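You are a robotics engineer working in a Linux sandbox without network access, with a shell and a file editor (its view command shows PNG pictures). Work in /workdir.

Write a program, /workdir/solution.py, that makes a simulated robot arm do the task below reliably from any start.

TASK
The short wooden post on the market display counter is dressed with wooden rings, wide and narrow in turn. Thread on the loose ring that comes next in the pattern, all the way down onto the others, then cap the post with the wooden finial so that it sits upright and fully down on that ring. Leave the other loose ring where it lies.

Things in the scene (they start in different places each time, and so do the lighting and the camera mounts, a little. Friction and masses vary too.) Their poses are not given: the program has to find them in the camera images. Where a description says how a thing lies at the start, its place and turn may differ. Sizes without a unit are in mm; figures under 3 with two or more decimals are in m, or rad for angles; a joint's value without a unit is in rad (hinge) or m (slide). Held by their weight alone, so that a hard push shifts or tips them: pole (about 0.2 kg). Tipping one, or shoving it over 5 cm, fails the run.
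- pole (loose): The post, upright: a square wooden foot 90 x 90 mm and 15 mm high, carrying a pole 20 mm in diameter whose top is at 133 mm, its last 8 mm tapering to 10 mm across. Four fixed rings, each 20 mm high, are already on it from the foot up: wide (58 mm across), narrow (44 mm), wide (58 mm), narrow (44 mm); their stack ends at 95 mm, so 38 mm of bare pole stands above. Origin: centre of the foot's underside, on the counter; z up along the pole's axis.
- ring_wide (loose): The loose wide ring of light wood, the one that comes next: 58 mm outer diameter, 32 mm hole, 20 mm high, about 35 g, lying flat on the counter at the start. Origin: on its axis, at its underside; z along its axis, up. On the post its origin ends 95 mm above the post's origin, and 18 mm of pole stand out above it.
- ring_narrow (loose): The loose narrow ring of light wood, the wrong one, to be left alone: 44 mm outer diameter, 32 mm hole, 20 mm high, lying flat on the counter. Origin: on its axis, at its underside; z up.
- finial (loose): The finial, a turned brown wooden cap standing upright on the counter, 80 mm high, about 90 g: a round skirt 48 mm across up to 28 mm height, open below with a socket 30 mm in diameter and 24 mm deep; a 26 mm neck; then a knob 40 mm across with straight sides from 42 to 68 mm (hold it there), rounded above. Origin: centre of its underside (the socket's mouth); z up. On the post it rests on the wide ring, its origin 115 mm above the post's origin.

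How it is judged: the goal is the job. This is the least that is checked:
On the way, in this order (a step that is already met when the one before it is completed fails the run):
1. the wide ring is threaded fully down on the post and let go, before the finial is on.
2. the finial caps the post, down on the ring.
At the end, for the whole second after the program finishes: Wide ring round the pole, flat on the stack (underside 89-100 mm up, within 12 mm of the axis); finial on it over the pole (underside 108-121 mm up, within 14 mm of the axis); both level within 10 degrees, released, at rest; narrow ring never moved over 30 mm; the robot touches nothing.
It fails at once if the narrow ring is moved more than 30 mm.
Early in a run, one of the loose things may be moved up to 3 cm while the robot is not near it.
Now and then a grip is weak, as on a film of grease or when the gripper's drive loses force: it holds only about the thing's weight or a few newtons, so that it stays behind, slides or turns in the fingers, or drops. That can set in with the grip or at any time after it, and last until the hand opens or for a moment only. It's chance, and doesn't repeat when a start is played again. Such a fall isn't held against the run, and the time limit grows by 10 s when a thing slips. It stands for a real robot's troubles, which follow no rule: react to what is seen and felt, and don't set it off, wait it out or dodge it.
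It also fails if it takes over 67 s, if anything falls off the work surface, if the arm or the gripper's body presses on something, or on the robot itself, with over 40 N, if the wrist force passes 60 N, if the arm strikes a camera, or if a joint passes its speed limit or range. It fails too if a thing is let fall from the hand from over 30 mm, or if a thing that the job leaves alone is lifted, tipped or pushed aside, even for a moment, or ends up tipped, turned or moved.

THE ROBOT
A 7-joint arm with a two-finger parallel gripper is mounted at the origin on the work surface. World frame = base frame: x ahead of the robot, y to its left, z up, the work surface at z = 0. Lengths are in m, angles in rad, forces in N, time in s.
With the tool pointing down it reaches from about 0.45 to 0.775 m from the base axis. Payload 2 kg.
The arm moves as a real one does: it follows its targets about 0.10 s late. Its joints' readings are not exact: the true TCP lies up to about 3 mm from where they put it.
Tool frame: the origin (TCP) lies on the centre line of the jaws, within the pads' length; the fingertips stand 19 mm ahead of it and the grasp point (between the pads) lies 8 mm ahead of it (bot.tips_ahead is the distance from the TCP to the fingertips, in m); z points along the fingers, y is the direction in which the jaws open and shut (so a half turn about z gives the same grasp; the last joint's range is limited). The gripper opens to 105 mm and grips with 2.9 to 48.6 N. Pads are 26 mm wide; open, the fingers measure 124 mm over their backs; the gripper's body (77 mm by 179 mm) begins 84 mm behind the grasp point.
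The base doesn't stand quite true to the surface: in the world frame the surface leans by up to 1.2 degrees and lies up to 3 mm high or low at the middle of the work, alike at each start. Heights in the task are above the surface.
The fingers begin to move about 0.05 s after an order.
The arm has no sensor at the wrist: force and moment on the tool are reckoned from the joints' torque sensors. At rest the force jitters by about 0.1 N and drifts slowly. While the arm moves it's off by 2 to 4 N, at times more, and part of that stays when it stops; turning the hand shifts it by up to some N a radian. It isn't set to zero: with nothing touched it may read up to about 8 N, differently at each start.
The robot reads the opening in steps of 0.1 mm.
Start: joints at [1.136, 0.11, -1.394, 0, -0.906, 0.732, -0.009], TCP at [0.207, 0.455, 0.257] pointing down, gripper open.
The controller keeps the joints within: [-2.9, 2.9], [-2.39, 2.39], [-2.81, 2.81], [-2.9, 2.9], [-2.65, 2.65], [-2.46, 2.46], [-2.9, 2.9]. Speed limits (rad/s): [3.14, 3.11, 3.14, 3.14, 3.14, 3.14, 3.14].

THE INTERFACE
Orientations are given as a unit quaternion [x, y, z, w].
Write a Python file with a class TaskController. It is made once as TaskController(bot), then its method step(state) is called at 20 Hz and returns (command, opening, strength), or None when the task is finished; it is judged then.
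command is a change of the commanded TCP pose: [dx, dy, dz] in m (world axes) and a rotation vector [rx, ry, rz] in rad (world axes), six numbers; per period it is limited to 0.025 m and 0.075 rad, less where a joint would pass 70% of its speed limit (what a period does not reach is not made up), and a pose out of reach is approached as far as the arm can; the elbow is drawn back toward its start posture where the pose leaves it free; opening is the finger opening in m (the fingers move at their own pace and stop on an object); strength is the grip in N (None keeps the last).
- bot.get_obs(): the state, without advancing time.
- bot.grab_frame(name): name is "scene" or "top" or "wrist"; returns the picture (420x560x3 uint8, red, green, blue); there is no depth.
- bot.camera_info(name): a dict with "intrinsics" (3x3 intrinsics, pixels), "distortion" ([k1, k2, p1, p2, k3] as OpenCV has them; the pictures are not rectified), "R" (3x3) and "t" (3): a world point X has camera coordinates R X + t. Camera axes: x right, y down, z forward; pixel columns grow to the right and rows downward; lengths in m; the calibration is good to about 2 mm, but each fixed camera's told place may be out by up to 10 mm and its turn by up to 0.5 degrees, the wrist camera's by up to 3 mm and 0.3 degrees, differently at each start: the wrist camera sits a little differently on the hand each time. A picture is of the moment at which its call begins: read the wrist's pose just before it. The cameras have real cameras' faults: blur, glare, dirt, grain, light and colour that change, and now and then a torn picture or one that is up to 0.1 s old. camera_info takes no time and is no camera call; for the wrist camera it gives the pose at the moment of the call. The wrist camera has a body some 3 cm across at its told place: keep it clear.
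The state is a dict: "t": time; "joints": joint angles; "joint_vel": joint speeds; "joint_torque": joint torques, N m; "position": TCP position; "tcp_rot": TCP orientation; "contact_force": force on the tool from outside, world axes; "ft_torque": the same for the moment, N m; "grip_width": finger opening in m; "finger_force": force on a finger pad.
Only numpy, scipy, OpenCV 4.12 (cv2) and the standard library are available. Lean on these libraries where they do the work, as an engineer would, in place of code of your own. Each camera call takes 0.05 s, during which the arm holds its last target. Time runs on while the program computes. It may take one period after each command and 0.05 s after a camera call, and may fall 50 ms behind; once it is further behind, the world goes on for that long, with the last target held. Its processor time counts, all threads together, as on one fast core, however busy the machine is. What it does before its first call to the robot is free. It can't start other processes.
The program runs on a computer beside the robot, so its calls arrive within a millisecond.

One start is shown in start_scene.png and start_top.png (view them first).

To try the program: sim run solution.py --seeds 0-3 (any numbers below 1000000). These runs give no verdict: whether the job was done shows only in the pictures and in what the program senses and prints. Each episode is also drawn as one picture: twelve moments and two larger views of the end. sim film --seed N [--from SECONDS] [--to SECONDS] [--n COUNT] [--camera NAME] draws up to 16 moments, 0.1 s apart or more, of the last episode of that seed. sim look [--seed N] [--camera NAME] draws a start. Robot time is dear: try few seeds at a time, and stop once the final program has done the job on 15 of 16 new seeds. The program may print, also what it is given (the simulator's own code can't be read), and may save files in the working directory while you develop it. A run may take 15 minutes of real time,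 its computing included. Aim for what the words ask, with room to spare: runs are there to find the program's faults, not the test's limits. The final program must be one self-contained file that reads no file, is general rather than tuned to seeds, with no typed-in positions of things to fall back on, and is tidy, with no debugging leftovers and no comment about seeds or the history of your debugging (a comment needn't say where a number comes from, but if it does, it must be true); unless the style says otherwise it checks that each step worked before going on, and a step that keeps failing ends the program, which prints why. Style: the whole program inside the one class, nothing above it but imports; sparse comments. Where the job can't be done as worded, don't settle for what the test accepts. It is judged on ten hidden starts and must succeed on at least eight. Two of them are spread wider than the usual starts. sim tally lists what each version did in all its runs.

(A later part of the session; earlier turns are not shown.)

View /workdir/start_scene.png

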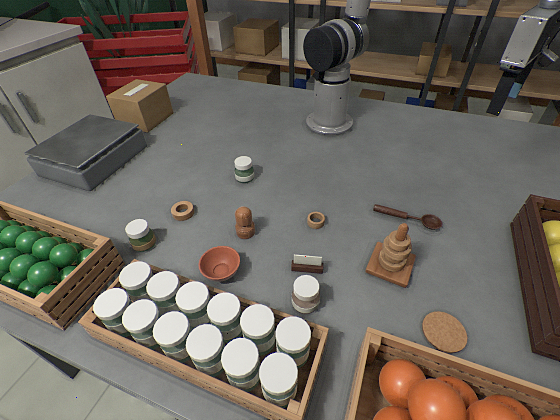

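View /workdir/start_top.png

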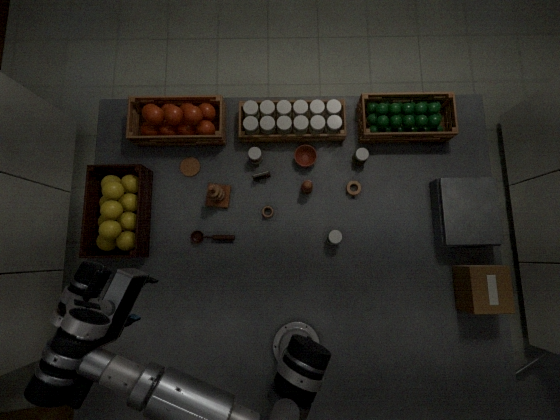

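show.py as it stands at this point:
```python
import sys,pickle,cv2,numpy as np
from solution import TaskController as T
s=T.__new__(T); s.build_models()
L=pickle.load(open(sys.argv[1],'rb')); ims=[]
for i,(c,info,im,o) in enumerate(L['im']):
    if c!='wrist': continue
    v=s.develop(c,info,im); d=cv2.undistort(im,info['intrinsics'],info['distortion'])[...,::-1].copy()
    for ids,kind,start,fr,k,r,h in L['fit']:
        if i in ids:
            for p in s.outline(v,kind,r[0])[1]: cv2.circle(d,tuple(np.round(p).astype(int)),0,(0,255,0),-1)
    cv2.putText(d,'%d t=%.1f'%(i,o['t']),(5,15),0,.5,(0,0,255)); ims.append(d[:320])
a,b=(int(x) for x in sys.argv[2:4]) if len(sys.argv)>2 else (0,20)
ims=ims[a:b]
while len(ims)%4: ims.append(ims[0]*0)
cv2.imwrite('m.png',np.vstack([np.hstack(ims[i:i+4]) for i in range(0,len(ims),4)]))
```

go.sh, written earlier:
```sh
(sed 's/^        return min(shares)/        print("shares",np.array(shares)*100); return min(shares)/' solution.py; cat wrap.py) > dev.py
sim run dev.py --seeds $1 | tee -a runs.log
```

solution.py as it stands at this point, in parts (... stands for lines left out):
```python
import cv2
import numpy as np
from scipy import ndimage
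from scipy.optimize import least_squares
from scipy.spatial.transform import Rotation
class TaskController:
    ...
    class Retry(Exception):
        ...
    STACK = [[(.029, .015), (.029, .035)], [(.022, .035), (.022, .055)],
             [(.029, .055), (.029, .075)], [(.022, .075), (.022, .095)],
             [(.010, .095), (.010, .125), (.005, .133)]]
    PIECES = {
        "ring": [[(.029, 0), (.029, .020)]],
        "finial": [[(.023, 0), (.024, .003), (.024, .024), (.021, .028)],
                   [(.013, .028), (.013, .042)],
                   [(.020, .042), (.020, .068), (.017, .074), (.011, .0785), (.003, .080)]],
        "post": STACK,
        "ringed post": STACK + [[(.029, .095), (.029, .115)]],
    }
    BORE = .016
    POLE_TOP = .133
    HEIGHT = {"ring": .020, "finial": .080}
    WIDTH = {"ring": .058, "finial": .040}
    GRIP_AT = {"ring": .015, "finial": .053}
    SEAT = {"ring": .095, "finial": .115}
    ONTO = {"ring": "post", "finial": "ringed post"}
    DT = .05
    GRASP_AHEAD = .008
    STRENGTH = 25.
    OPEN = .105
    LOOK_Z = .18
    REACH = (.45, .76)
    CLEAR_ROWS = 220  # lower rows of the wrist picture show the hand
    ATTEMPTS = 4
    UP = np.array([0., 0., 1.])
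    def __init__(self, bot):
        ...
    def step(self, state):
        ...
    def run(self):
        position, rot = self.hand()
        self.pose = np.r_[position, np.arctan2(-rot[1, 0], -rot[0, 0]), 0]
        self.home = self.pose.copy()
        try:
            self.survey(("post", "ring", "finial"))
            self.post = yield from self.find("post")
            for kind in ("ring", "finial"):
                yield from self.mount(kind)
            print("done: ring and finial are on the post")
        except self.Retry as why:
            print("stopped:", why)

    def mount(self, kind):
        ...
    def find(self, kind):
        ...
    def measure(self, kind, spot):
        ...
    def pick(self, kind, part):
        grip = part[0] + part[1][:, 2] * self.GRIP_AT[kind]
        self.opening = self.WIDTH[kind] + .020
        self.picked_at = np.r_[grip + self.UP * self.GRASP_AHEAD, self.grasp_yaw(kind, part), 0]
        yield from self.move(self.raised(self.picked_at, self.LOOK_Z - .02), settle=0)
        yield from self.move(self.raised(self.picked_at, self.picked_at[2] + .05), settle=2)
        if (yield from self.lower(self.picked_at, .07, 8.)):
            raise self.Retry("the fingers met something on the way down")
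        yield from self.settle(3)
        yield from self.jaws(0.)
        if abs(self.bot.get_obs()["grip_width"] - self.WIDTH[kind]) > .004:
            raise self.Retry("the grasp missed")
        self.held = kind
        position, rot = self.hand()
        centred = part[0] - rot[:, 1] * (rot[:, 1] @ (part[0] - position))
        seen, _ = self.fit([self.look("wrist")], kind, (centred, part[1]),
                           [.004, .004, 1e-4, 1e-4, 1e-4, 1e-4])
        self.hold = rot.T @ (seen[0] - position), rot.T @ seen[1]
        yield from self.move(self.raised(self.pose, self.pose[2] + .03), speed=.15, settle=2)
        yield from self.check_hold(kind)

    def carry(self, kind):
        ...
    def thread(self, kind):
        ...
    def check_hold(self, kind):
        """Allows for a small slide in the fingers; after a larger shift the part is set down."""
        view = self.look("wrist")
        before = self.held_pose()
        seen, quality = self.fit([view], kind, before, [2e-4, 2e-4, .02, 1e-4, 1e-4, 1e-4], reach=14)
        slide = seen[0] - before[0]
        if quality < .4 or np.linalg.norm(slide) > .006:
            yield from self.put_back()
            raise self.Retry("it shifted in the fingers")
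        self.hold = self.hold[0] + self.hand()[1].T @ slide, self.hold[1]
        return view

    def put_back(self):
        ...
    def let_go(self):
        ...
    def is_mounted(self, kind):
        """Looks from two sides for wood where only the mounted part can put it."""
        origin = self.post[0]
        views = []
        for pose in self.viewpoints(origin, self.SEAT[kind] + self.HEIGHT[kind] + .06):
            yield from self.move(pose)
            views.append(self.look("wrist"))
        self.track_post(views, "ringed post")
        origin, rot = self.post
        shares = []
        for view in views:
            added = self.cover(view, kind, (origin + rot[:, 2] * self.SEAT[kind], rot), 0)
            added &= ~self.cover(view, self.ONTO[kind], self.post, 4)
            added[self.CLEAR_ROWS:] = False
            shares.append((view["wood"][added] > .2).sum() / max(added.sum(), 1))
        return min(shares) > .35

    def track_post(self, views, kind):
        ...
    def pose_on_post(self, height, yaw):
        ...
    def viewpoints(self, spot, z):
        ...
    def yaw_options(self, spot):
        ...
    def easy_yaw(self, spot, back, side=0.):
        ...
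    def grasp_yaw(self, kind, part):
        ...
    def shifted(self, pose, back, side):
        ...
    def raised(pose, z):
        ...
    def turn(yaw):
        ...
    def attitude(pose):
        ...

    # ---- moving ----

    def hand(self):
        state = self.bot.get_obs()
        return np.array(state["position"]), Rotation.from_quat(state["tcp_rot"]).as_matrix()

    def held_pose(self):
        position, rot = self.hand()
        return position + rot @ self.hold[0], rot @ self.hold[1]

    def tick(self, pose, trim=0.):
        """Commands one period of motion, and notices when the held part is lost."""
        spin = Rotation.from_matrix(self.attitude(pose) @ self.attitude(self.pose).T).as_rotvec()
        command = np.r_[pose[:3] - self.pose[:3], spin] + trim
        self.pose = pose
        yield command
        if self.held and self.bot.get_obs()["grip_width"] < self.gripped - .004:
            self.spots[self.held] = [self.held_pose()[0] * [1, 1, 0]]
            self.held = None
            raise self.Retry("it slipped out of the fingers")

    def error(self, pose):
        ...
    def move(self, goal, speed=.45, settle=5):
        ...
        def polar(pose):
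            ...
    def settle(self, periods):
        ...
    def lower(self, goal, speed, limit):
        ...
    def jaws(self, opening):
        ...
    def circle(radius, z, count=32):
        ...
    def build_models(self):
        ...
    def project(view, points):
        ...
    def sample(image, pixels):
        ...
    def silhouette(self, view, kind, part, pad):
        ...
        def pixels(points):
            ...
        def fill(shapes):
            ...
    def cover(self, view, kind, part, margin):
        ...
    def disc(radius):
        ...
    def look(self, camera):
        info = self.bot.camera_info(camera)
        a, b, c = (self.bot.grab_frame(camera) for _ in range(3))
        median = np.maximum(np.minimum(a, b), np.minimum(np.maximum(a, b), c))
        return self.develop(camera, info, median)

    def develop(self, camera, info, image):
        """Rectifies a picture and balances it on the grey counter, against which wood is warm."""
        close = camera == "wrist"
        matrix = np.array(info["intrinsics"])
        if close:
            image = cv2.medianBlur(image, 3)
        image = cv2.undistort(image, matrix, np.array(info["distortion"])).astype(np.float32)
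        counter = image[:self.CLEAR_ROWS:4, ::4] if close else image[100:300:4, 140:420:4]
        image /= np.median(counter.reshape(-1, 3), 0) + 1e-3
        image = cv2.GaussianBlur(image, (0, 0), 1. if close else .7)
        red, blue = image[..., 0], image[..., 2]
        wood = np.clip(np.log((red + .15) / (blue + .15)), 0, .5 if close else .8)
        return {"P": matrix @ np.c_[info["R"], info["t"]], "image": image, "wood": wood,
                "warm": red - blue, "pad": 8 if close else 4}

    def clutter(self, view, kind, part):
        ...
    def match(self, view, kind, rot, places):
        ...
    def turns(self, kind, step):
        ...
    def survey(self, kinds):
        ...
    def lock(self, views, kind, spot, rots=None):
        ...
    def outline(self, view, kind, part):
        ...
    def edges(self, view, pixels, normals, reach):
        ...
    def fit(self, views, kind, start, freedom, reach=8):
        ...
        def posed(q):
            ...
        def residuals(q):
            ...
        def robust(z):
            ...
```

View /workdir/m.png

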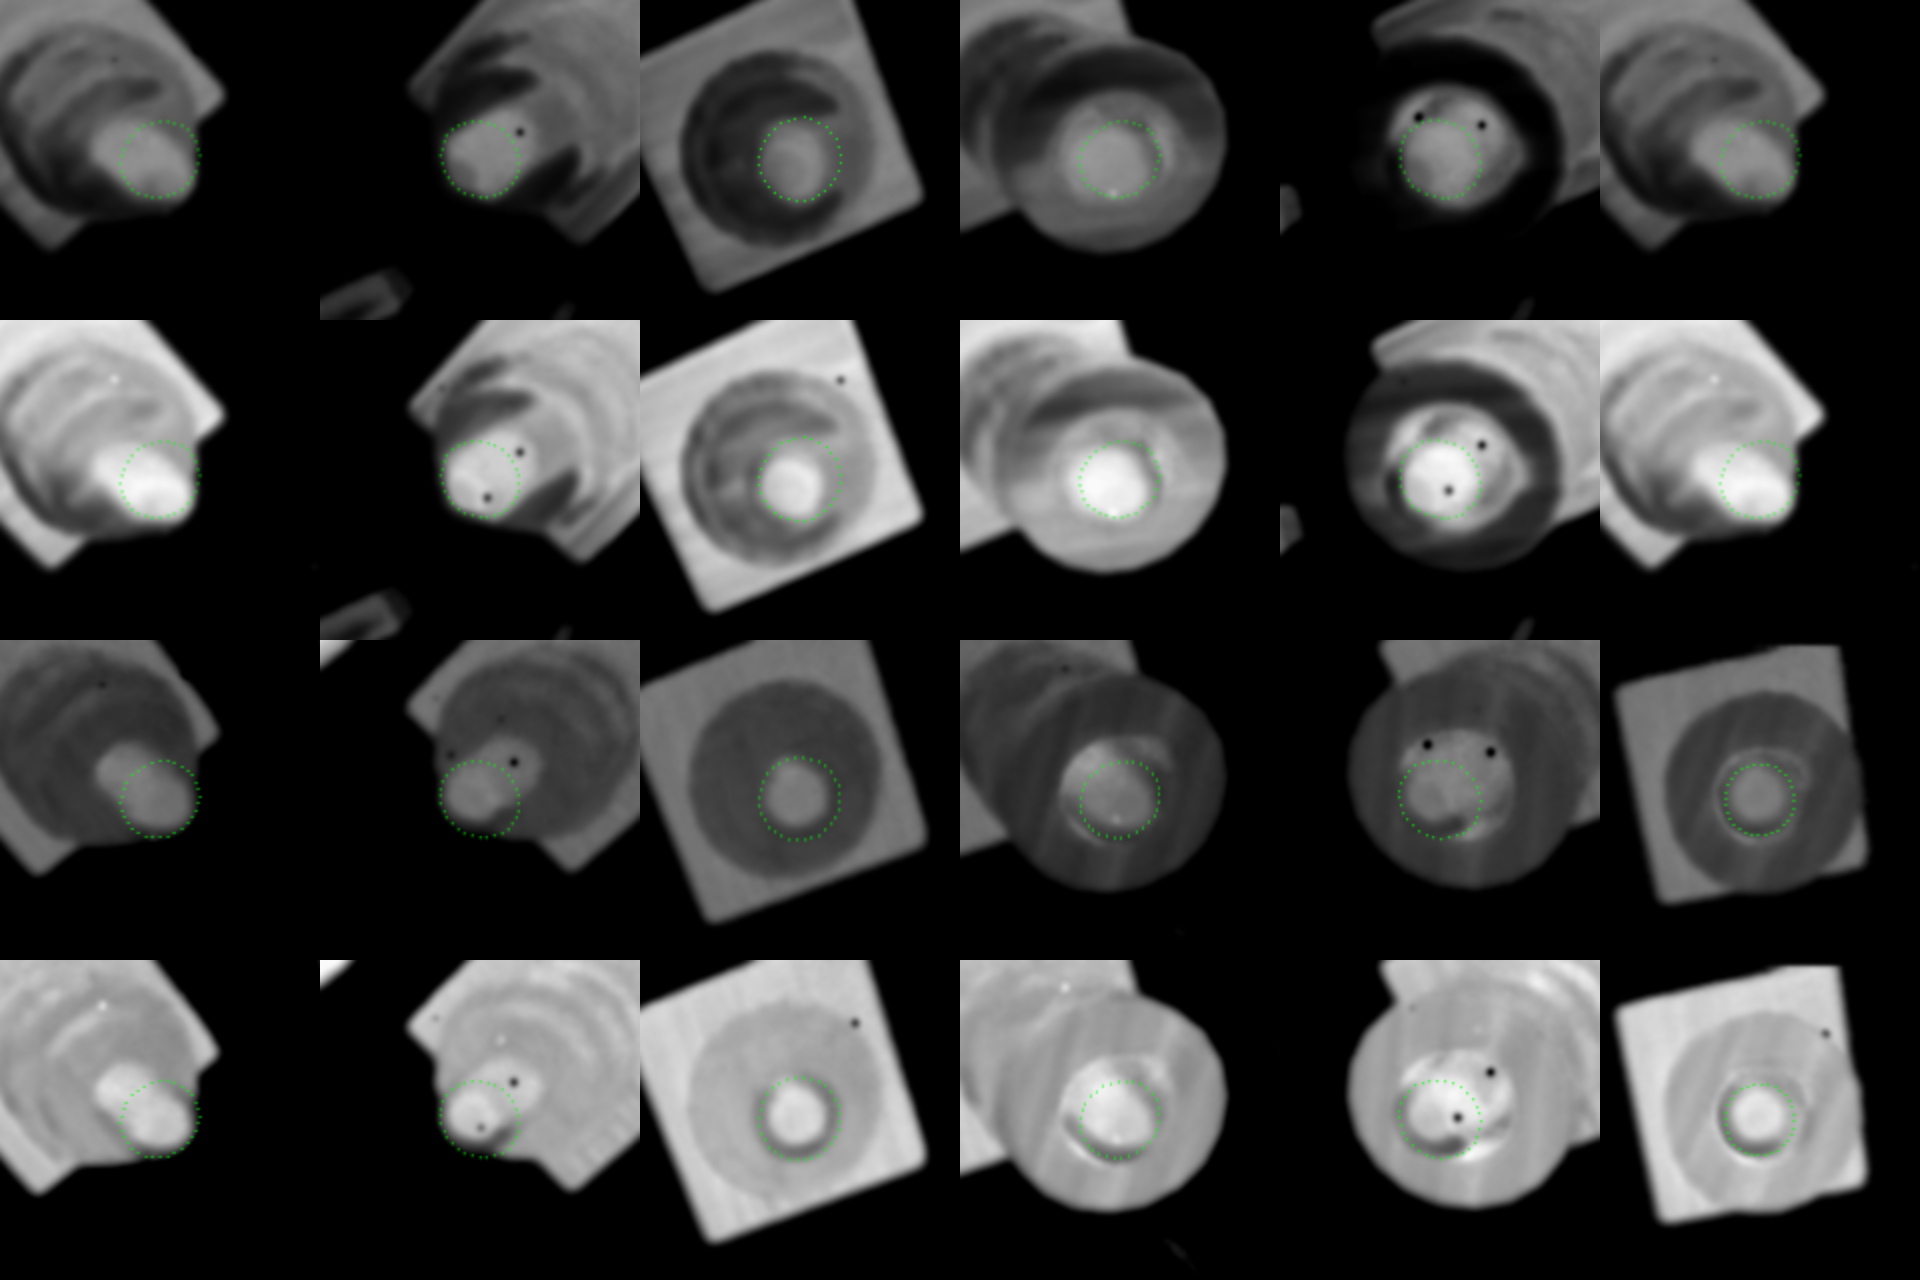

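```bash
cd /workdir; python3 - <<'E'
s=open('solution.py').read()
def rep(a,b):
    global s
    assert s.count(a)==1,a
    s=s.replace(a,b)
rep('''        info = self.bot.camera_info(camera)
        a, b, c = (self.bot.grab_frame(camera) for _ in range(3))
        median = np.maximum(np.minimum(a, b), np.minimum(np.maximum(a, b), c))
        return self.develop(camera, info, median)
''','''        a = self.bot.grab_frame(camera)
        info, hand = self.bot.camera_info(camera), self.hand()
        b, c = self.bot.grab_frame(camera), self.bot.grab_frame(camera)
        median = np.maximum(np.minimum(a, b), np.minimum(np.maximum(a, b), c))
        return dict(self.develop(camera, info, median), hand=hand)
''')
rep('''        position, rot = self.hand()
        centred =''','''        view = self.look("wrist")
        position, rot = view["hand"]
        centred =''')
rep('''self.fit([self.look("wrist")], kind, (centred, part[1]),
                           [.004''','''self.fit([view], kind, (centred, part[1]), [.004''')
rep('before = self.held_pose()','before = self.held_pose(view["hand"])')
rep('self.hold[0] + self.hand()[1].T @ slide','self.hold[0] + view["hand"][1].T @ slide')
rep('''    def held_pose(self):
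        position, rot = self.hand()
''','''    def held_pose(self, hand):
        position, rot = hand
''')
rep('self.held_pose()[0]','self.held_pose(self.hand())[0]')
rep('''            shares.append((view["wood"][added] > .2).sum() / max(added.sum(), 1))
        return min(shares) > .35''','''            wood = view["wood"][added] > .06
            bare = ~wood & ~view["blown"][added]
            shares.append((wood.sum() + 1) / (wood.sum() + bare.sum() + 1))
        return min(shares) > .4''')
rep('''        counter = image[:self''','''        blown = image[..., 0] > 248
        counter = image[:self''')
rep('"warm": red - blue,','"warm": red - blue, "blown": blown,')
open('solution.py','w').write(s)
E
bash go.sh 2-7
```

```text
seed 2: ran (32.89 s, 1.09 s of it while the program computed)
  peaks (forces smoothed over 0.04 s; joint_speed as a share of its limit): {'wrist_N': 21.06, 'joint_speed': 0.4}
  printed:
    d/r_1799213565825364446.pkl
    4.0 fit post 2 [447.8 148.   -2.6] d [-0.2  4.  -2.6] ax [ -0.7  -0.6 100. ] q 0.90 lock 0.83
    6.2 fit ring 2 [ 434.9 -195.    -2.1] d [-1.1  1.  -2.1] ax [  0.  -0. 100.] q 0.82 lock 0.90
    8.3 lower False left [-1.2 -0.1 -0.7] j7 -0.36
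    9.0 fit ring 1 [ 434.6 -194.2   -2.1] d [-0.4  1.1 -0. ] ax [  0.  -0. 100.] q 0.88 lock 0.00
    9.6 fit ring 1 [ 437.6 -194.9   29.1] d [ 0.1 -0.2 -1.3] ax [ -0.7   0.3 100. ] q 1.00 lock 0.00
    12.5 fit ring 1 [444.9  77.7 154.9] d [ 0.4  0.2 -0.7] ax [ -0.   -0.2 100. ] q 1.00 lock 0.00
    12.5 fit post 1 [450.7 146.3  -2.8] d [ 0.9  0.3 -0.2] ax [ -0.7  -0.6 100. ] q 0.98 lock 0.89
    15.3 lower True left [-0.3  1.1  5.6] j7 -1.24
    18.2 fit ringed post 2 [450.3 146.   -2.9] d [-0.4 -0.3 -0.1] ax [ -0.7  -0.6 100. ] q 0.88 lock 0.81
    shares [97.2 85.5]
    18.2 mounted True
    20.6 fit finial 2 [ 628.7 -117.3   -2.6] d [-1.3  0.7 -2.6] ax [ -0.   0. 100.] q 0.78 lock 0.88
    22.6 lower False left [-0.9 -0.   0.2] j7 -1.40
    23.3 fit finial 1 [ 628.2 -118.5   -2.6] d [-0.1 -1.4 -0. ] ax [ -0.  -0. 100.] q 1.00 lock 0.00
    23.9 fit finial 1 [ 631.  -118.4   28.3] d [ 0.1 -0.  -1.5] ax [ -0.7  -0.  100. ] q 1.00 lock 0.00
    26.2 fit finial 1 [459.3  76.6 156.9] d [0.1 0.1 0.2] ax [ -0.2  -0.2 100. ] q 1.00 lock 0.00
    26.2 fit ringed post 1 [451.  146.4  -3. ] d [ 0.7  0.4 -0.1] ax [ -0.7  -0.6 100. ] q 0.97 lock 0.89
    28.7 lower True left [ 0.1 -0.2  1.3] j7 -1.40
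    31.5 fit ringed post 2 [450.1 146.2  -3.1] d [-0.9 -0.2 -0.1] ax [ -0.7  -0.6 100. ] q 0.84 lock 0.77
    shares [96.7 91.7]
    31.5 mounted True
    done: ring and finial are on the post
seed 3: ran (32.28 s, 0.93 s of it while the program computed)
  peaks (forces smoothed over 0.04 s; joint_speed as a share of its limit): {'wrist_N': 23.31, 'joint_speed': 0.28}
  printed:
    d/r_1799213565823703218.pkl
    3.7 fit post 2 [482.  172.8  -1.9] d [ 0.   0.8 -1.9] ax [ -1.3  -0.2 100. ] q 0.94 lock 0.84
    6.2 fit ring 2 [ 401.7 -246.8   -2.7] d [-0.3  1.2 -2.7] ax [  0.  -0. 100.] q 0.97 lock 0.86
    8.4 lower False left [-1.3  0.1 -0.8] j7 -0.36
    9.0 fit ring 1 [ 401.4 -245.6   -2.7] d [-0.2  1.5 -0. ] ax [  0.  -0. 100.] q 1.00 lock 0.00
    9.6 fit ring 1 [ 404.2 -246.7   28.6] d [ 0.1 -0.1 -1.1] ax [ -0.7   0.4 100. ] q 1.00 lock 0.00
    12.5 fit ring 1 [426.2 128.1 155.7] d [ 0.2 -0.2 -0.5] ax [ -0.2  -0.1 100. ] q 1.00 lock 0.00
    12.5 fit post 1 [482.2 172.   -2.1] d [ 0.1 -0.8 -0.2] ax [ -1.3  -0.2 100. ] q 0.98 lock 0.88
    15.4 lower True left [ 0.3 -0.6  6.4] j7 -0.36
    18.2 fit ringed post 2 [481.3 172.6  -2.2] d [-0.9  0.6 -0.1] ax [ -1.3  -0.2 100. ] q 0.77 lock 0.92
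    shares [100.   90.1]
    18.3 mounted True
    20.3 fit finial 2 [598.9 -27.3   0.9] d [0.9 0.7 0.9] ax [ -0.   0. 100.] q 0.79 lock 0.87
    22.3 lower False left [-0.9  0.6 -0.4] j7 -0.71
    23.0 fit finial 1 [597.  -26.5   0.9] d [-1.4  0.1 -0. ] ax [ -0.   0. 100.] q 0.90 lock 0.00
    23.6 fit finial 1 [600.  -26.9  30.5] d [ 0.  -0.2 -2.9] ax [ -0.7   0.  100. ] q 1.00 lock 0.00
    25.7 fit finial 1 [444.5 111.7 156.3] d [ 0.2 -0.1 -1. ] ax [ -0.3  -0.2 100. ] q 1.00 lock 0.00
    25.7 fit ringed post 1 [481.8 171.8  -2.3] d [ 0.5  1.2 -0.1] ax [ -1.3  -0.2 100. ] q 0.94 lock 0.93
    28.1 lower True left [0.3 0.2 2.6] j7 -0.71
    30.9 fit ringed post 2 [480.9 172.6  -2.4] d [-0.9  0.8 -0.1] ax [ -1.3  -0.2 100. ] q 0.80 lock 0.78
    shares [97.6 88.6]
    30.9 mounted True
    done: ring and finial are on the post
seed 4: ran (33.47 s, 0.97 s of it while the program computed)
  peaks (forces smoothed over 0.04 s; joint_speed as a share of its limit): {'wrist_N': 16.71, 'joint_speed': 0.41}
  printed:
    d/r_1799213565814726757.pkl
    5.6 fit post 2 [ 683.1 -153.2   -2.7] d [ 1.1  0.8 -2.7] ax [ -2.   -0.7 100. ] q 0.87 lock 0.84
    7.9 fit ring 2 [ 423.5 -235.1   -4.6] d [-2.5  0.9 -4.6] ax [  0.  -0. 100.] q 0.88 lock 0.85
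    10.1 lower False left [-1.4 -0.3 -0.9] j7 -0.36
    10.7 fit ring 1 [ 423.7 -233.9   -4.6] d [ 0.2  1.1 -0. ] ax [  0.  -0. 100.] q 0.86 lock 0.00
    11.3 fit ring 1 [ 426.7 -234.2   26.8] d [-0.1  0.1 -1.1] ax [ -0.7   0.4 100. ] q 0.97 lock 0.00
    13.4 fit ring 1 [ 610.9 -161.3  156.5] d [-0.  -0.1  1. ] ax [ -0.1  -0.  100. ] q 1.00 lock 0.00
    13.4 fit post 1 [ 683.1 -153.6   -2.8] d [ 0.  -0.4 -0.1] ax [ -2.   -0.7 100. ] q 0.98 lock 0.86
    16.3 lower True left [-0.4 -1.6  6.8] j7 -0.36
    19.1 fit ringed post 2 [ 682.7 -152.6   -2.6] d [-0.5  1.   0.1] ax [ -2.   -0.7 100. ] q 0.79 lock 0.88
    shares [97.9 85.2]
    19.1 mounted True
    21.6 fit finial 2 [570.8  62.9  -2.4] d [ 0.8 -1.1 -2.4] ax [ -0.  -0. 100.] q 0.69 lock 0.84
    23.6 lower False left [-1.  -0.1 -1.5] j7 -0.36
    24.2 fit finial 1 [570.5  64.   -2.5] d [-0.1  0.9 -0. ] ax [ -0.  -0. 100.] q 0.74 lock 0.00
    24.8 fit finial 1 [573.4  64.3  29.1] d [-0.1 -0.1 -1.2] ax [ -0.8  -0.1 100. ] q 0.74 lock 0.00
    27.0 fit finial 1 [ 609.9 -161.9  154.9] d [-0.1  0.  -0.7] ax [ -0.2   0.  100. ] q 1.00 lock 0.00
    27.0 fit ringed post 1 [ 683.  -153.7   -2.7] d [ 0.4 -1.  -0.1] ax [ -2.   -0.7 100. ] q 0.95 lock 0.90
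    29.3 lower True left [-0.3 -1.6  4.8] j7 -0.36
    32.1 fit ringed post 2 [ 682.6 -152.6   -2.6] d [-0.4  1.   0. ] ax [ -2.   -0.7 100. ] q 0.86 lock 0.78
    shares [96.6 89.3]
    32.2 mounted True
    done: ring and finial are on the post
seed 5: ran (41.08 s, 1.83 s of it while the program computed)
  peaks (forces smoothed over 0.04 s; joint_speed as a share of its limit): {'wrist_N': 16.9, 'joint_speed': 0.35}
  printed:
    d/r_1799213565949594306.pkl
    3.9 fit post 2 [558.8 320.4 -16.1] d [  0.8  -1.6 -16.1] ax [-2.9 -1.9 99.9] q 0.63 lock 0.54
    9.8 fit post 2 [578.3 312.1  -1.5] d [ 0.3  2.1 -1.5] ax [ -2.4  -1.6 100. ] q 0.76 lock 0.87
    12.1 fit ring 2 [484.5  79.7   0.1] d [-1.5 -0.3  0.1] ax [  0.  -0. 100.] q 0.78 lock 0.90
    14.2 lower False left [-0.9 -1.1 -0.9] j7 -0.36
    14.9 fit ring 1 [484.1  79.7   0.1] d [-0.8  0.6 -0. ] ax [  0.  -0. 100.] q 0.85 lock 0.00
    15.5 fit ring 1 [486.8  81.1  31.4] d [ 0.1 -0.2 -1.2] ax [ -0.8  -0.1 100. ] q 0.94 lock 0.00
    17.4 fit ring 1 [527.1 258.8 156.3] d [ 0.  -0.1 -0.4] ax [ -0.   -0.2 100. ] q 1.00 lock 0.00
    17.4 fit post 1 [578.7 311.6  -1.6] d [ 0.4 -0.5 -0.1] ax [ -2.4  -1.6 100. ] q 0.97 lock 0.86
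    20.3 lower True left [ 0.8 -1.7  8.4] j7 -0.36
    23.1 fit ringed post 2 [577.8 313.3  -1.5] d [-0.9  1.7  0.1] ax [ -2.4  -1.6 100. ] q 0.76 lock 0.85
    shares [98.5 75.8]
    23.1 mounted True
    26.9 fit finial 2 [ 371.8 -310.2  -10.2] d [ -0.2  -0.2 -10.2] ax [ -0.  -0. 100.] q 0.72 lock 0.82
    29.0 lower False left [-1.   0.4 -0.5] j7 -0.36
    29.7 fit finial 1 [ 371.1 -309.4  -10.2] d [-0.7  0.9 -0. ] ax [ -0.  -0. 100.] q 0.93 lock 0.00
    30.3 fit finial 1 [ 373.6 -311.1   20.4] d [-0.1  0.  -1.8] ax [ -0.6   0.5 100. ] q 0.90 lock 0.00
    34.4 fit finial 1 [527.8 258.1 156. ] d [-0.  -0.  -0.9] ax [ -0.2   0.  100. ] q 0.95 lock 0.00
    34.4 fit ringed post 1 [578.8 311.5  -1.6] d [ 1.   0.2 -0.1] ax [ -2.4  -1.6 100. ] q 0.93 lock 0.90
    36.9 lower True left [0.  0.7 1.4] j7 -0.36
    39.7 fit ringed post 2 [578.  313.1  -1.6] d [-0.8  1.5  0. ] ax [ -2.4  -1.6 100. ] q 0.78 lock 0.76
    shares [93.6 78.6]
    39.7 mounted True
    done: ring and finial are on the post
seed 6: ran (63.2 s, 1.3 s of it while the program computed)
  peaks (forces smoothed over 0.04 s; joint_speed as a share of its limit): {'wrist_N': 21.29, 'joint_speed': 0.3}
  printed:
    d/r_1799213630027321247.pkl
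    6.0 fit post 2 [ 379.3 -389.4   -6.2] d [-0.7  0.6 -6.2] ax [-3.9 -0.5 99.9] q 0.83 lock 0.80
    9.7 fit ring 2 [446.4 191.3   3.7] d [0.4 1.3 3.7] ax [  0.  -0. 100.] q 0.75 lock 0.85
    11.8 lower False left [-1.4  0.3 -0.9] j7 -0.01
    12.4 fit ring 1 [442.8 188.7   3.7] d [-3.3 -3.3  0. ] ax [  0.  -0. 100.] q 0.73 lock 0.00
    13.0 fit ring 1 [445.5 189.8  17. ] d [  0.   -0.  -19.2] ax [ -0.8  -0.3 100. ] q 0.84 lock 0.00
    14.4 lower True left [ 0.  -0.9 -0.8] j7 -0.01
    ring: it shifted in the fingers
    17.6 fit ring 2 [447.2 191.1   3.1] d [-1.2 -0.2 -0.6] ax [  0.  -0. 100.] q 0.81 lock 0.88
    19.7 lower False left [-0.6 -1.5 -1. ] j7 -0.18
    20.4 fit ring 1 [444.9 187.3   3.1] d [-2.9 -2.8  0. ] ax [  0.  -0. 100.] q 0.55 lock 0.00
    21.0 fit ring 1 [447.2 189.4  18.9] d [  0.   -0.  -16.7] ax [ -0.8  -0.3 100. ] q 0.69 lock 0.00
    22.3 lower False left [-0.3 -0.3 -1. ] j7 -0.18
    ring: it shifted in the fingers
    25.5 fit ring 2 [447.6 191.8   3.9] d [-1.6  0.6  0.8] ax [  0.   0. 100.] q 0.75 lock 0.86
    27.6 lower False left [-1.1 -0.1 -0.7] j7 -0.36
    28.3 fit ring 1 [444.3 189.8   3.9] d [-2.9 -2.4  0. ] ax [  0.   0. 100.] q 0.77 lock 0.00
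    28.9 fit ring 1 [447.5 190.7  21.2] d [  0.6  -0.3 -15.1] ax [ -0.7  -0.3 100. ] q 0.73 lock 0.00
    30.2 lower True left [-0.1 -0.6 -0.7] j7 -0.36
    ring: it shifted in the fingers
    33.5 fit ring 2 [447.7 192.1   3.1] d [ 0.1  0.3 -0.8] ax [  0.  -0. 100.] q 0.79 lock 0.87
    35.6 lower False left [-0.7 -1.2 -1.1] j7 -0.36
    36.2 fit ring 1 [447.3 191.6   3.1] d [-0.7 -0.  -0. ] ax [  0.  -0. 100.] q 0.56 lock 0.00
    36.9 fit ring 1 [449.9 193.3  32.3] d [ 0.2 -0.2 -3.4] ax [ -0.8  -0.3 100. ] q 0.78 lock 0.00
    40.6 fit ring 1 [ 310.1 -359.4  152.8] d [-0.1 -0.1  1. ] ax [ -0.2   0.1 100. ] q 0.89 lock 0.00
    40.6 fit post 1 [ 378.3 -390.4   -6.3] d [ 1.  -1.  -0.1] ax [-3.9 -0.5 99.9] q 0.97 lock 0.85
    43.5 lower True left [-0.5 -0.4  8.3] j7 -0.37
    46.4 fit ringed post 2 [ 379.  -389.8   -6.1] d [0.7 0.6 0.2] ax [-3.9 -0.5 99.9] q 0.79 lock 0.85
    shares [100.   99.8]
    46.4 mounted True
    49.9 fit finial 2 [660.8 -33.5   3.5] d [0.8 0.5 3.5] ax [ -0.  -0. 100.] q 0.90 lock 0.88
    51.8 lower False left [-0.9 -0.3 -1.1] j7 -0.53
    52.4 fit finial 1 [660.7 -33.6   3.5] d [-0.1 -0.1 -0. ] ax [ -0.   0. 100.] q 0.93 lock 0.00
    53.0 fit finial 1 [663.4 -33.6  32.8] d [-0.2  0.1 -3.5] ax [ -0.7   0.  100. ] q 0.95 lock 0.00
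    56.7 fit finial 1 [ 305.6 -371.   152.8] d [-0.   0.2  0.8] ax [ -0.1   0.1 100. ] q 0.95 lock 0.00
    56.7 fit ringed post 1 [ 378.3 -390.5   -6.1] d [-0.7 -0.7 -0.1] ax [-3.9 -0.5 99.9] q 0.97 lock 0.89
    59.0 lower True left [ 0.4 -0.1  5.5] j7 -0.54
    61.8 fit ringed post 2 [ 378.4 -390.    -6.2] d [ 0.1  0.6 -0. ] ax [-3.9 -0.5 99.9] q 0.93 lock 0.74
    shares [99.1 90. ]
    61.8 mounted True
    done: ring and finial are on the post
seed 7: ran (36.91 s, 1.21 s of it while the program computed)
  peaks (forces smoothed over 0.04 s; joint_speed as a share of its limit): {'wrist_N': 19.7, 'joint_speed': 0.28}
  printed:
    d/r_1799213634496134031.pkl
    5.4 fit post 2 [ 496.4 -212.8   -3.9] d [ 0.4 -0.8 -3.9] ax [ -2.2  -0.2 100. ] q 0.95 lock 0.82
    8.4 fit ring 2 [456.  209.8  -0.2] d [ 0.  -0.2 -0.2] ax [ -0.   0. 100.] q 0.92 lock 0.94
    10.5 lower False left [-0.9 -0.6 -0.9] j7 -0.01
    11.1 fit ring 1 [455.2 210.9  -0.2] d [-0.8  1.2 -0. ] ax [ -0.   0. 100.] q 1.00 lock 0.00
    11.7 fit ring 1 [457.6 212.6  30.6] d [ 0.  -0.  -1.7] ax [ -0.7  -0.3 100. ] q 1.00 lock 0.00
    14.7 fit ring 1 [ 428.5 -184.6  154.3] d [ 0.1  0.3 -0. ] ax [ -0.2   0.1 100. ] q 1.00 lock 0.00
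    14.7 fit post 1 [ 496.6 -213.2   -4. ] d [ 0.2 -0.4 -0.1] ax [ -2.2  -0.2 100. ] q 0.98 lock 0.93
    17.6 lower True left [0.5 1.  6. ] j7 -0.02
    20.5 fit ringed post 2 [ 496.5 -212.9   -4. ] d [-0.1  0.3 -0. ] ax [ -2.2  -0.2 100. ] q 0.92 lock 0.90
    shares [99.6 93.9]
    20.5 mounted True
    23.7 fit finial 2 [621.4 196.    3.7] d [-0.6 -0.   3.7] ax [ -0.   0. 100.] q 0.78 lock 0.84
    25.8 lower False left [-1.2  0.7 -1.1] j7 -0.01
    26.4 fit finial 1 [620.4 198.5   3.7] d [-0.7  1.4 -0. ] ax [ -0.   0. 100.] q 0.83 lock 0.00
    27.0 fit finial 1 [623.2 199.3  33.5] d [-0.2 -0.  -2.9] ax [ -0.7  -0.2 100. ] q 0.95 lock 0.00
    30.3 fit finial 1 [ 428.8 -185.4  153.2] d [-0.1  0.3 -1.1] ax [ -0.2   0.1 100. ] q 1.00 lock 0.00
    30.3 fit ringed post 1 [ 496.1 -213.    -4.1] d [-0.4 -0.1 -0.1] ax [ -2.2  -0.2 100. ] q 0.91 lock 0.95
    32.6 lower True left [0.6 0.  4.1] j7 -0.01
    35.5 fit ringed post 2 [ 496.1 -212.7   -4.1] d [ 0.   0.3 -0. ] ax [ -2.2  -0.2 100. ] q 0.95 lock 0.78
    shares [98.3 89.7]
    35.5 mounted True
    done: ring and finial are on the post
seed 2 drawn, picture: /workdir/pics/film_29_2.png
seed 3 drawn, picture: /workdir/pics/film_29_3.png
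seed 4 drawn, picture: /workdir/pics/film_29_4.png
seed 5 drawn, picture: /workdir/pics/film_29_5.png
seed 6 drawn, picture: /workdir/pics/film_29_6.png
seed 7 drawn, picture: /workdir/pics/film_29_7.png
6 run
```

```bash
cd /workdir; python3 show.py d/r_1799213630027321247.pkl 2 22
```

View /workdir/m.png

View /workdir/pics/film_29_6.png

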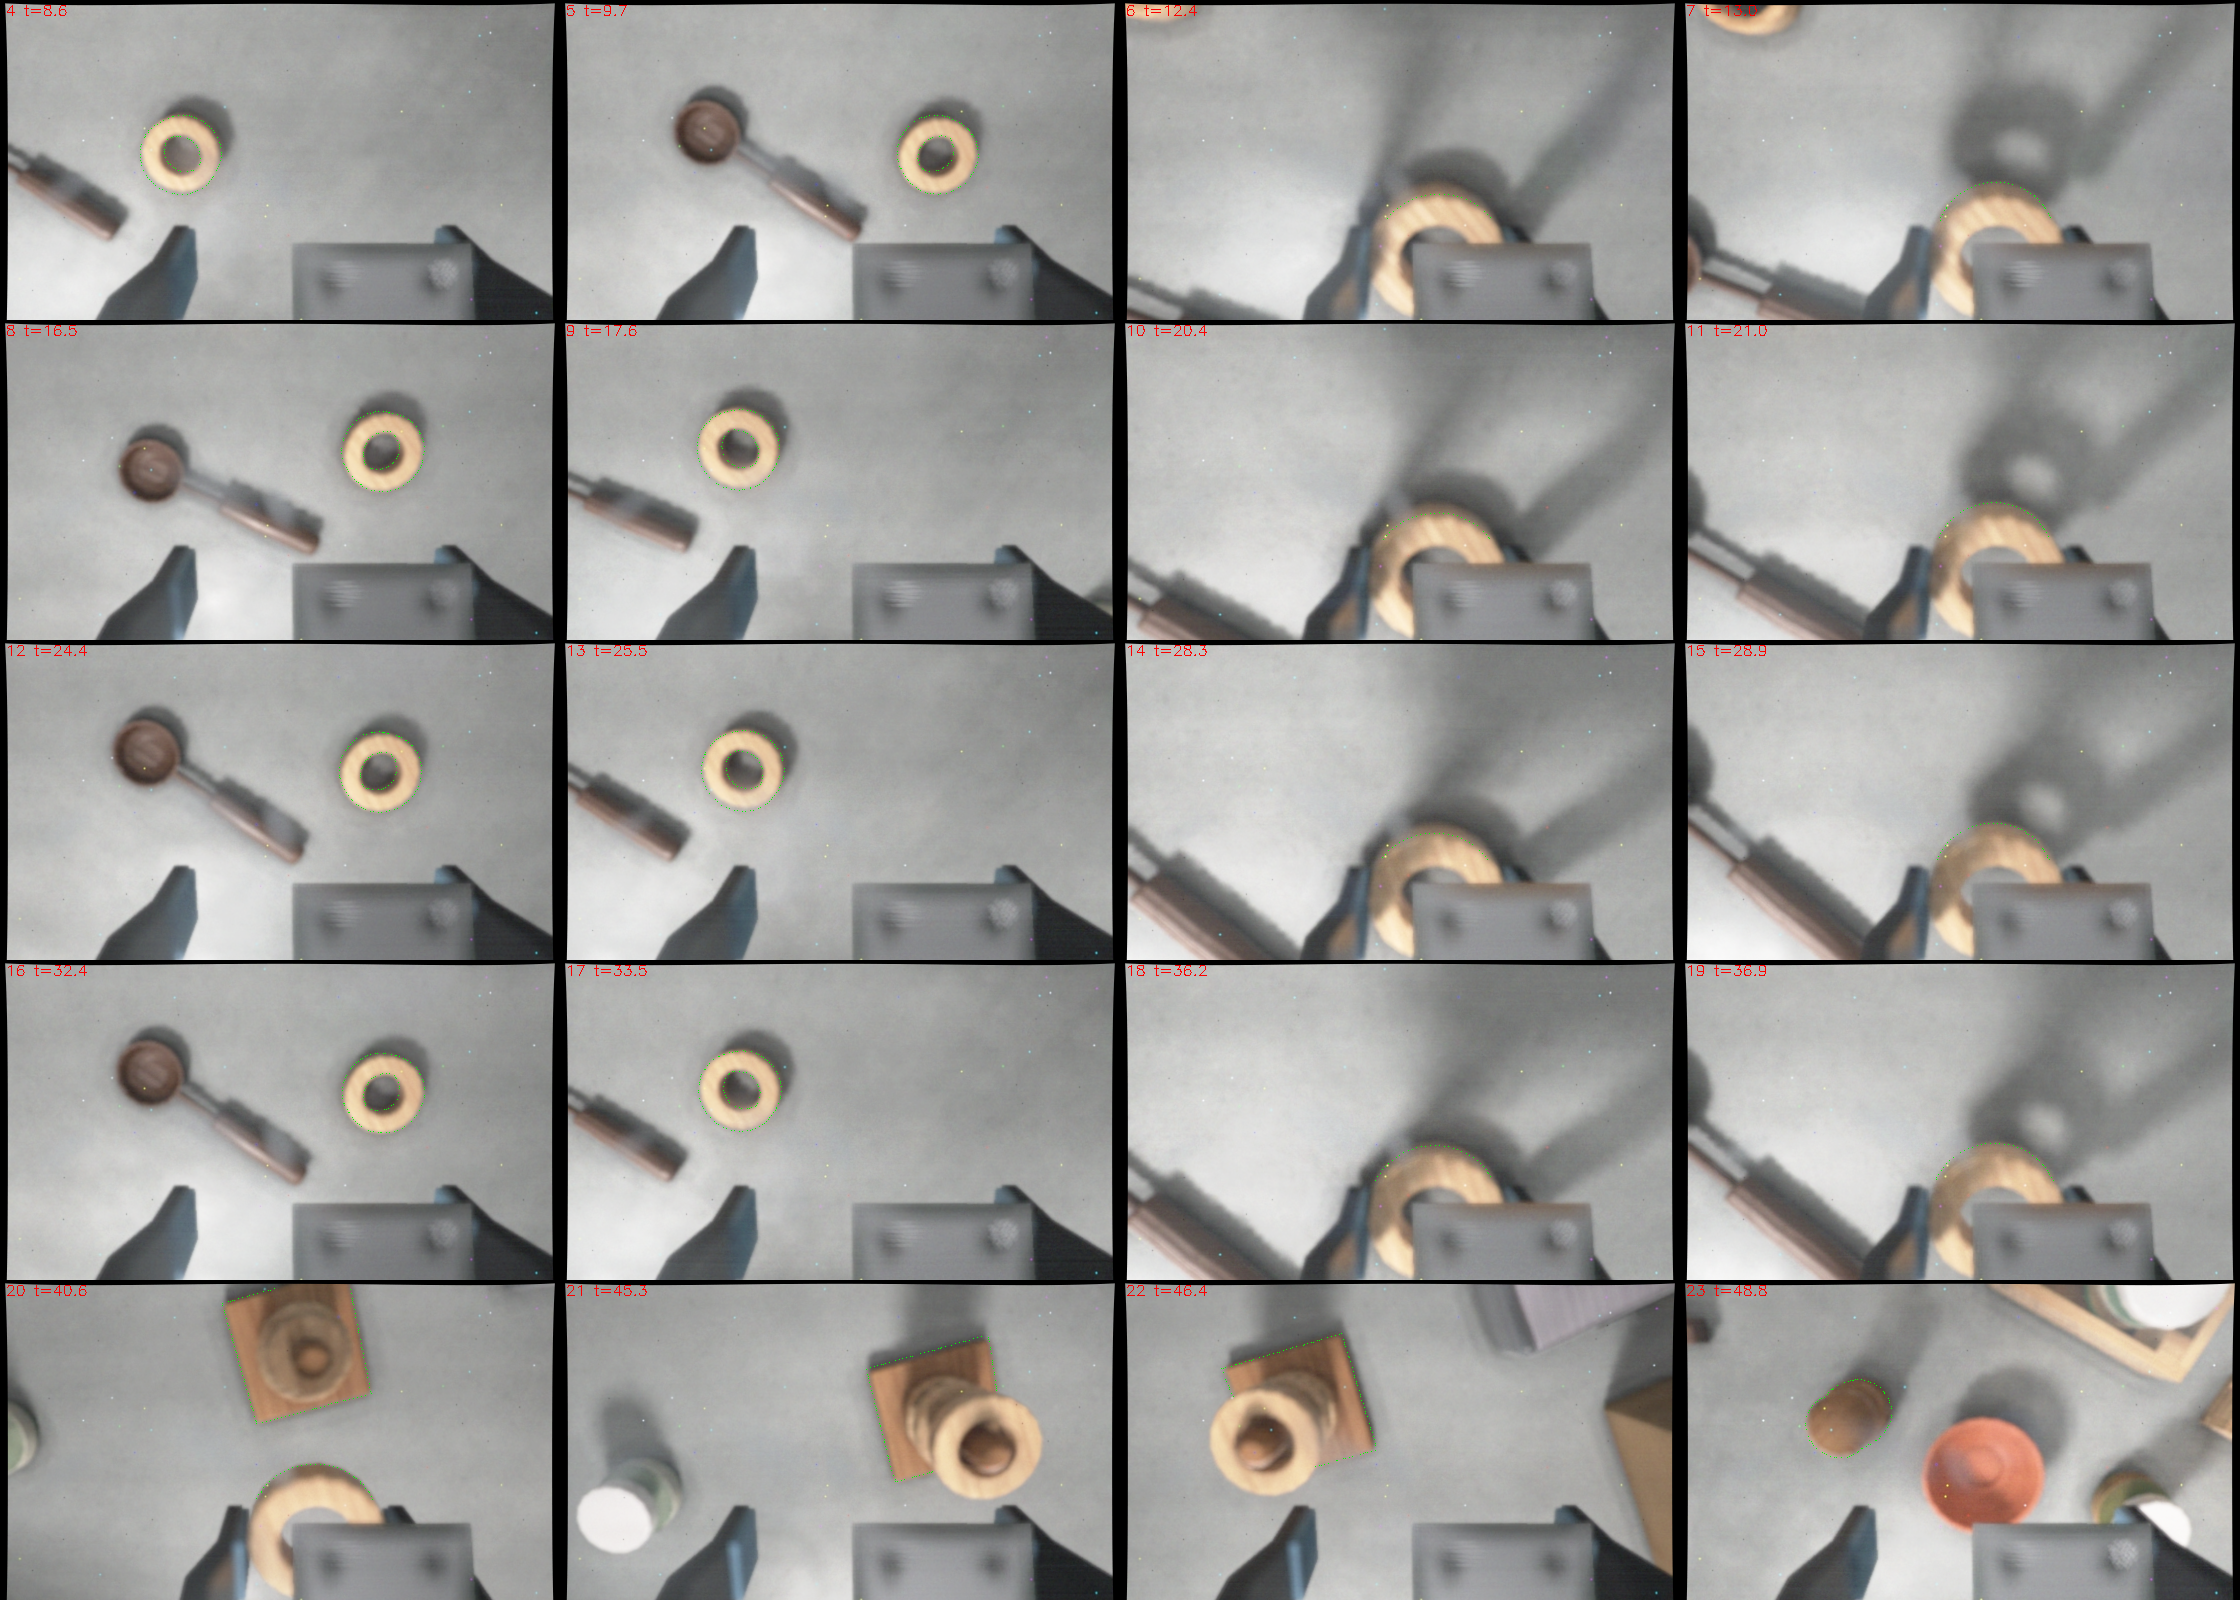

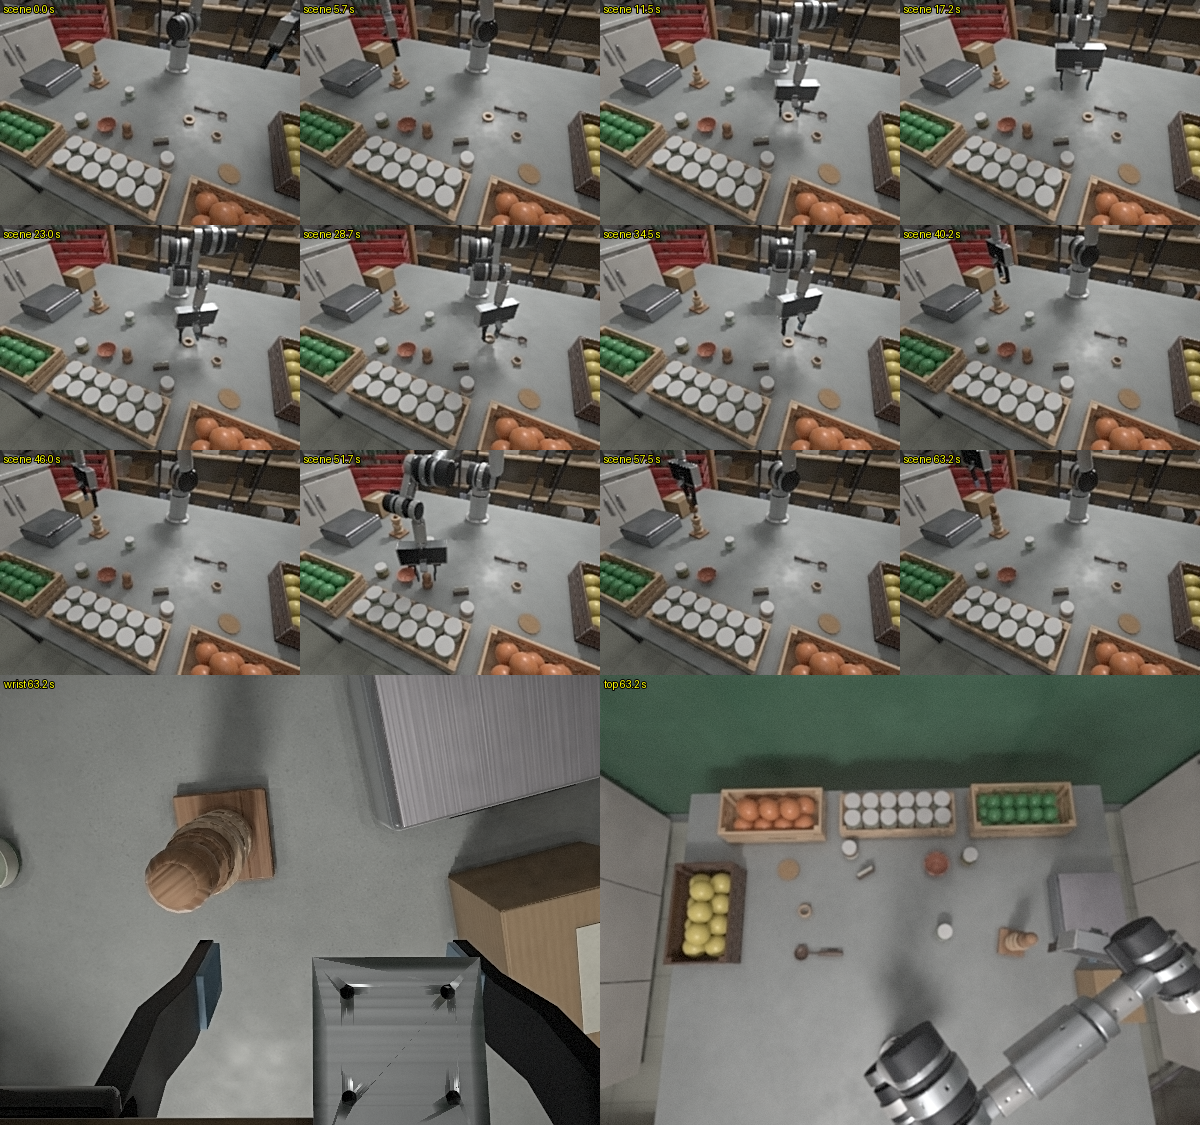

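```bash
cd /workdir; cat > ev.py <<'E'
import pickle,cv2,numpy as np,glob
from scipy.spatial.transform import Rotation as Ro
from solution import TaskController as T
np.set_printoptions(precision=1,suppress=True,linewidth=200)
s=T.__new__(T); s.build_models()
feats={'lin':lambda R,B:R-B,'sqrt':lambda R,B:(R-B)/np.sqrt((R+B)/2+.1),'log':lambda R,B:np.log((R+.1)/(B+.1)),'tanh':lambda R,B:.4*np.tanh(np.log((R+.1)/(B+.1))/.35)}
Ls=[pickle.load(open(f,'rb')) for f in sorted(glob.glob('d/r_*.pkl'))[2:]]
for name,F in feats.items():
    out=[];zs=[];tl=[];qs=[]
    for L in Ls:
        def V(i):
            v=s.develop(*L['im'][i][:3]); v['warm']=F(v['image'][...,0],v['image'][...,2]); return v
        for ids,kind,start,fr,k,r,h in L['fit']:
            if len(ids)==2 and kind!='ringed post':
                p,q=s.fit([V(i) for i in ids],kind,start,fr); 
                if abs(p[0][2])<.014: zs.append((kind,*p[0])); qs.append(q)
                if kind=='post': tl.append(p[1][:2,2]*100)
            if len(ids)==1 and 'post' not in kind:
                v=V(ids[0]); info=L['im'][ids[0]][1]; Rc,tc=info['R'],info['t']
                if fr[0]==.004:
                    p,q=s.fit([v],kind,start,fr,reach=14); hold=(Rc@p[0]+tc,Rc@p[1]); out.append([kind[0],(Rc@(p[0]-start[0]))[1]*1e3,q*10])
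                else:
                    st=(Rc.T@(hold[0]-tc),Rc.T@hold[1]); p,q=s.fit([v],kind,st,fr,reach=14); out[-1].append((p[0]-st[0])[2]*1e3)
    print(name,'q',np.mean(qs)*100,np.min(qs)*100,'tilt',np.mean(tl,0),np.std(tl,0))
    A=np.array([[z[1]-.55,z[2],*[z[0]==k for k in('post','ring','finial')]] for z in zs]); b=np.array([z[3] for z in zs])*1e3
    c=np.linalg.lstsq(A,b)[0]; print('  plane',c,'rms',np.std(A@c-b))
    for o in out: print('   ',o[0],np.array(o[1:]),end='')
    print()
E
OMP_NUM_THREADS=1 python3 ev.py; python3 show.py d/r_1799213565949594306.pkl 0 4
```

View /workdir/m.png

```text
lin q 82.78059582414153 68.91891891891892 tilt [-2.2 -0.8] [0.9 0.6]
  plane [18.1  9.5 -2.2  2.  -1.3] rms 1.8453211482846064
    r [-0.   8.9 -1.1  0.3]    f [-0.3  7.4 -1.1 -1.3]    r [ 0.5 10.  -1.1 -1.8]    f [ 1.   8.8 -3.  -3.5]    r [ 0.4  8.8 -1.2 -2.2]    f [ 1.3 10.  -1.5 -1.4]    r [ 0.3  8.2 -1.2 -1.4]    f [ 0.9  9.3 -1.7 -2.3]    r [  4.    6.5 -18.7]    r [  4.    6.  -17.3]    r [  3.6   6.9 -15.1]    r [ 0.7  5.6 -3.8 -2.7]    f [ 0.1  9.3 -3.5 -2.3]    r [ 0.2 10.  -1.7 -1.6]    f [ 0.2  8.3 -2.9 -3.3]
sqrt q 85.98083594329027 74.49664429530202 tilt [-2.2 -0.7] [1.  0.7]
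  plane [18.7 10.1 -2.4  1.5 -1.4] rms 1.8575155220702517
    r [-0.1 10.  -0.8  1.4]    f [-0.4  7.2 -0.1  0.1]    r [ 0.4 10.  -0.7 -1.9]    f [ 1.1  8.7 -2.8 -3.7]    r [ 0.2 10.  -0.4 -1.9]    f [ 1.2 10.  -1.4 -1.1]    r [ 0.2  8.8 -0.8 -1. ]    f [ 0.9  9.3 -1.4 -2.2]    r [  3.4   7.7 -16.9]    r [-0.3  6.3 -1.8]    r [-0.2  6.  -2.2]    r [ 0.1  6.7 -2.5 -1. ]    f [ 0.   9.1 -2.9 -1.2]    r [ 0.1 10.  -1.5 -1.1]    f [ 0.2  8.  -2.4 -3.1]
log q 85.15641039294266 74.30555555555556 tilt [-1.9 -0.6] [1.  0.5]
  plane [11.1  9.4 -2.9  0.3 -0.2] rms 1.475365322467899
    r [-0.2 10.  -0.4  2.3]    f [  7.6   9.3   0.9 -30. ]    r [ 0.3  9.4 -0.6 -2.2]    f [ 1.1  8.6 -2.4 -3.7]    r [-0.  10.   0.3 -1.7]    f [ 1.1 10.  -1.3 -0.9]    r [ 0.1  9.7 -0.5 -0.5]    f [ 0.9  9.3 -0.8 -2.1]    r [-1.   7.4 -0.5]    r [-0.4  8.6 -1.7]    r [-0.8  8.2  0. ]    r [-0.3  8.4 -1.3  0.9]    f [-0.   8.8 -2.4 -0.8]    r [-0.  10.  -1.3 -0.7]    f [ 0.2  7.6 -2.2 -2.5]
tanh q 83.70864243023419 51.908396946564885 tilt [-2.1 -0.4] [1.  0.4]
  plane [17.9  8.1 -2.7  0.6 -1.5] rms 1.998588805547337
    r [-0.8 10.  -0.1  3. ]    f [-0.8  7.2  1.4  1.2]    r [-0.3  8.8 -0.1 -1.1]    f [ 0.8  9.8 -3.3 -4.2]    r [-0.5  9.7  0.4 -1.3]    f [ 0.8 10.  -1.7 -0.8]    r [-0.4  9.5 -0.   0.1]    f [ 0.4  9.   0.1 -1.4]    r [-1.2  9.2 -0. ]    r [-0.9  8.9 -0.4]    r [-1.1  8.6 -0.1]    r [-0.7  8.6 -0.4  1.7]    f [-0.5  9.3 -1.8  0.3]    r [-0.6 10.  -0.7  0. ]    f [-0.2  9.3 -2.3 -2.5]
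```

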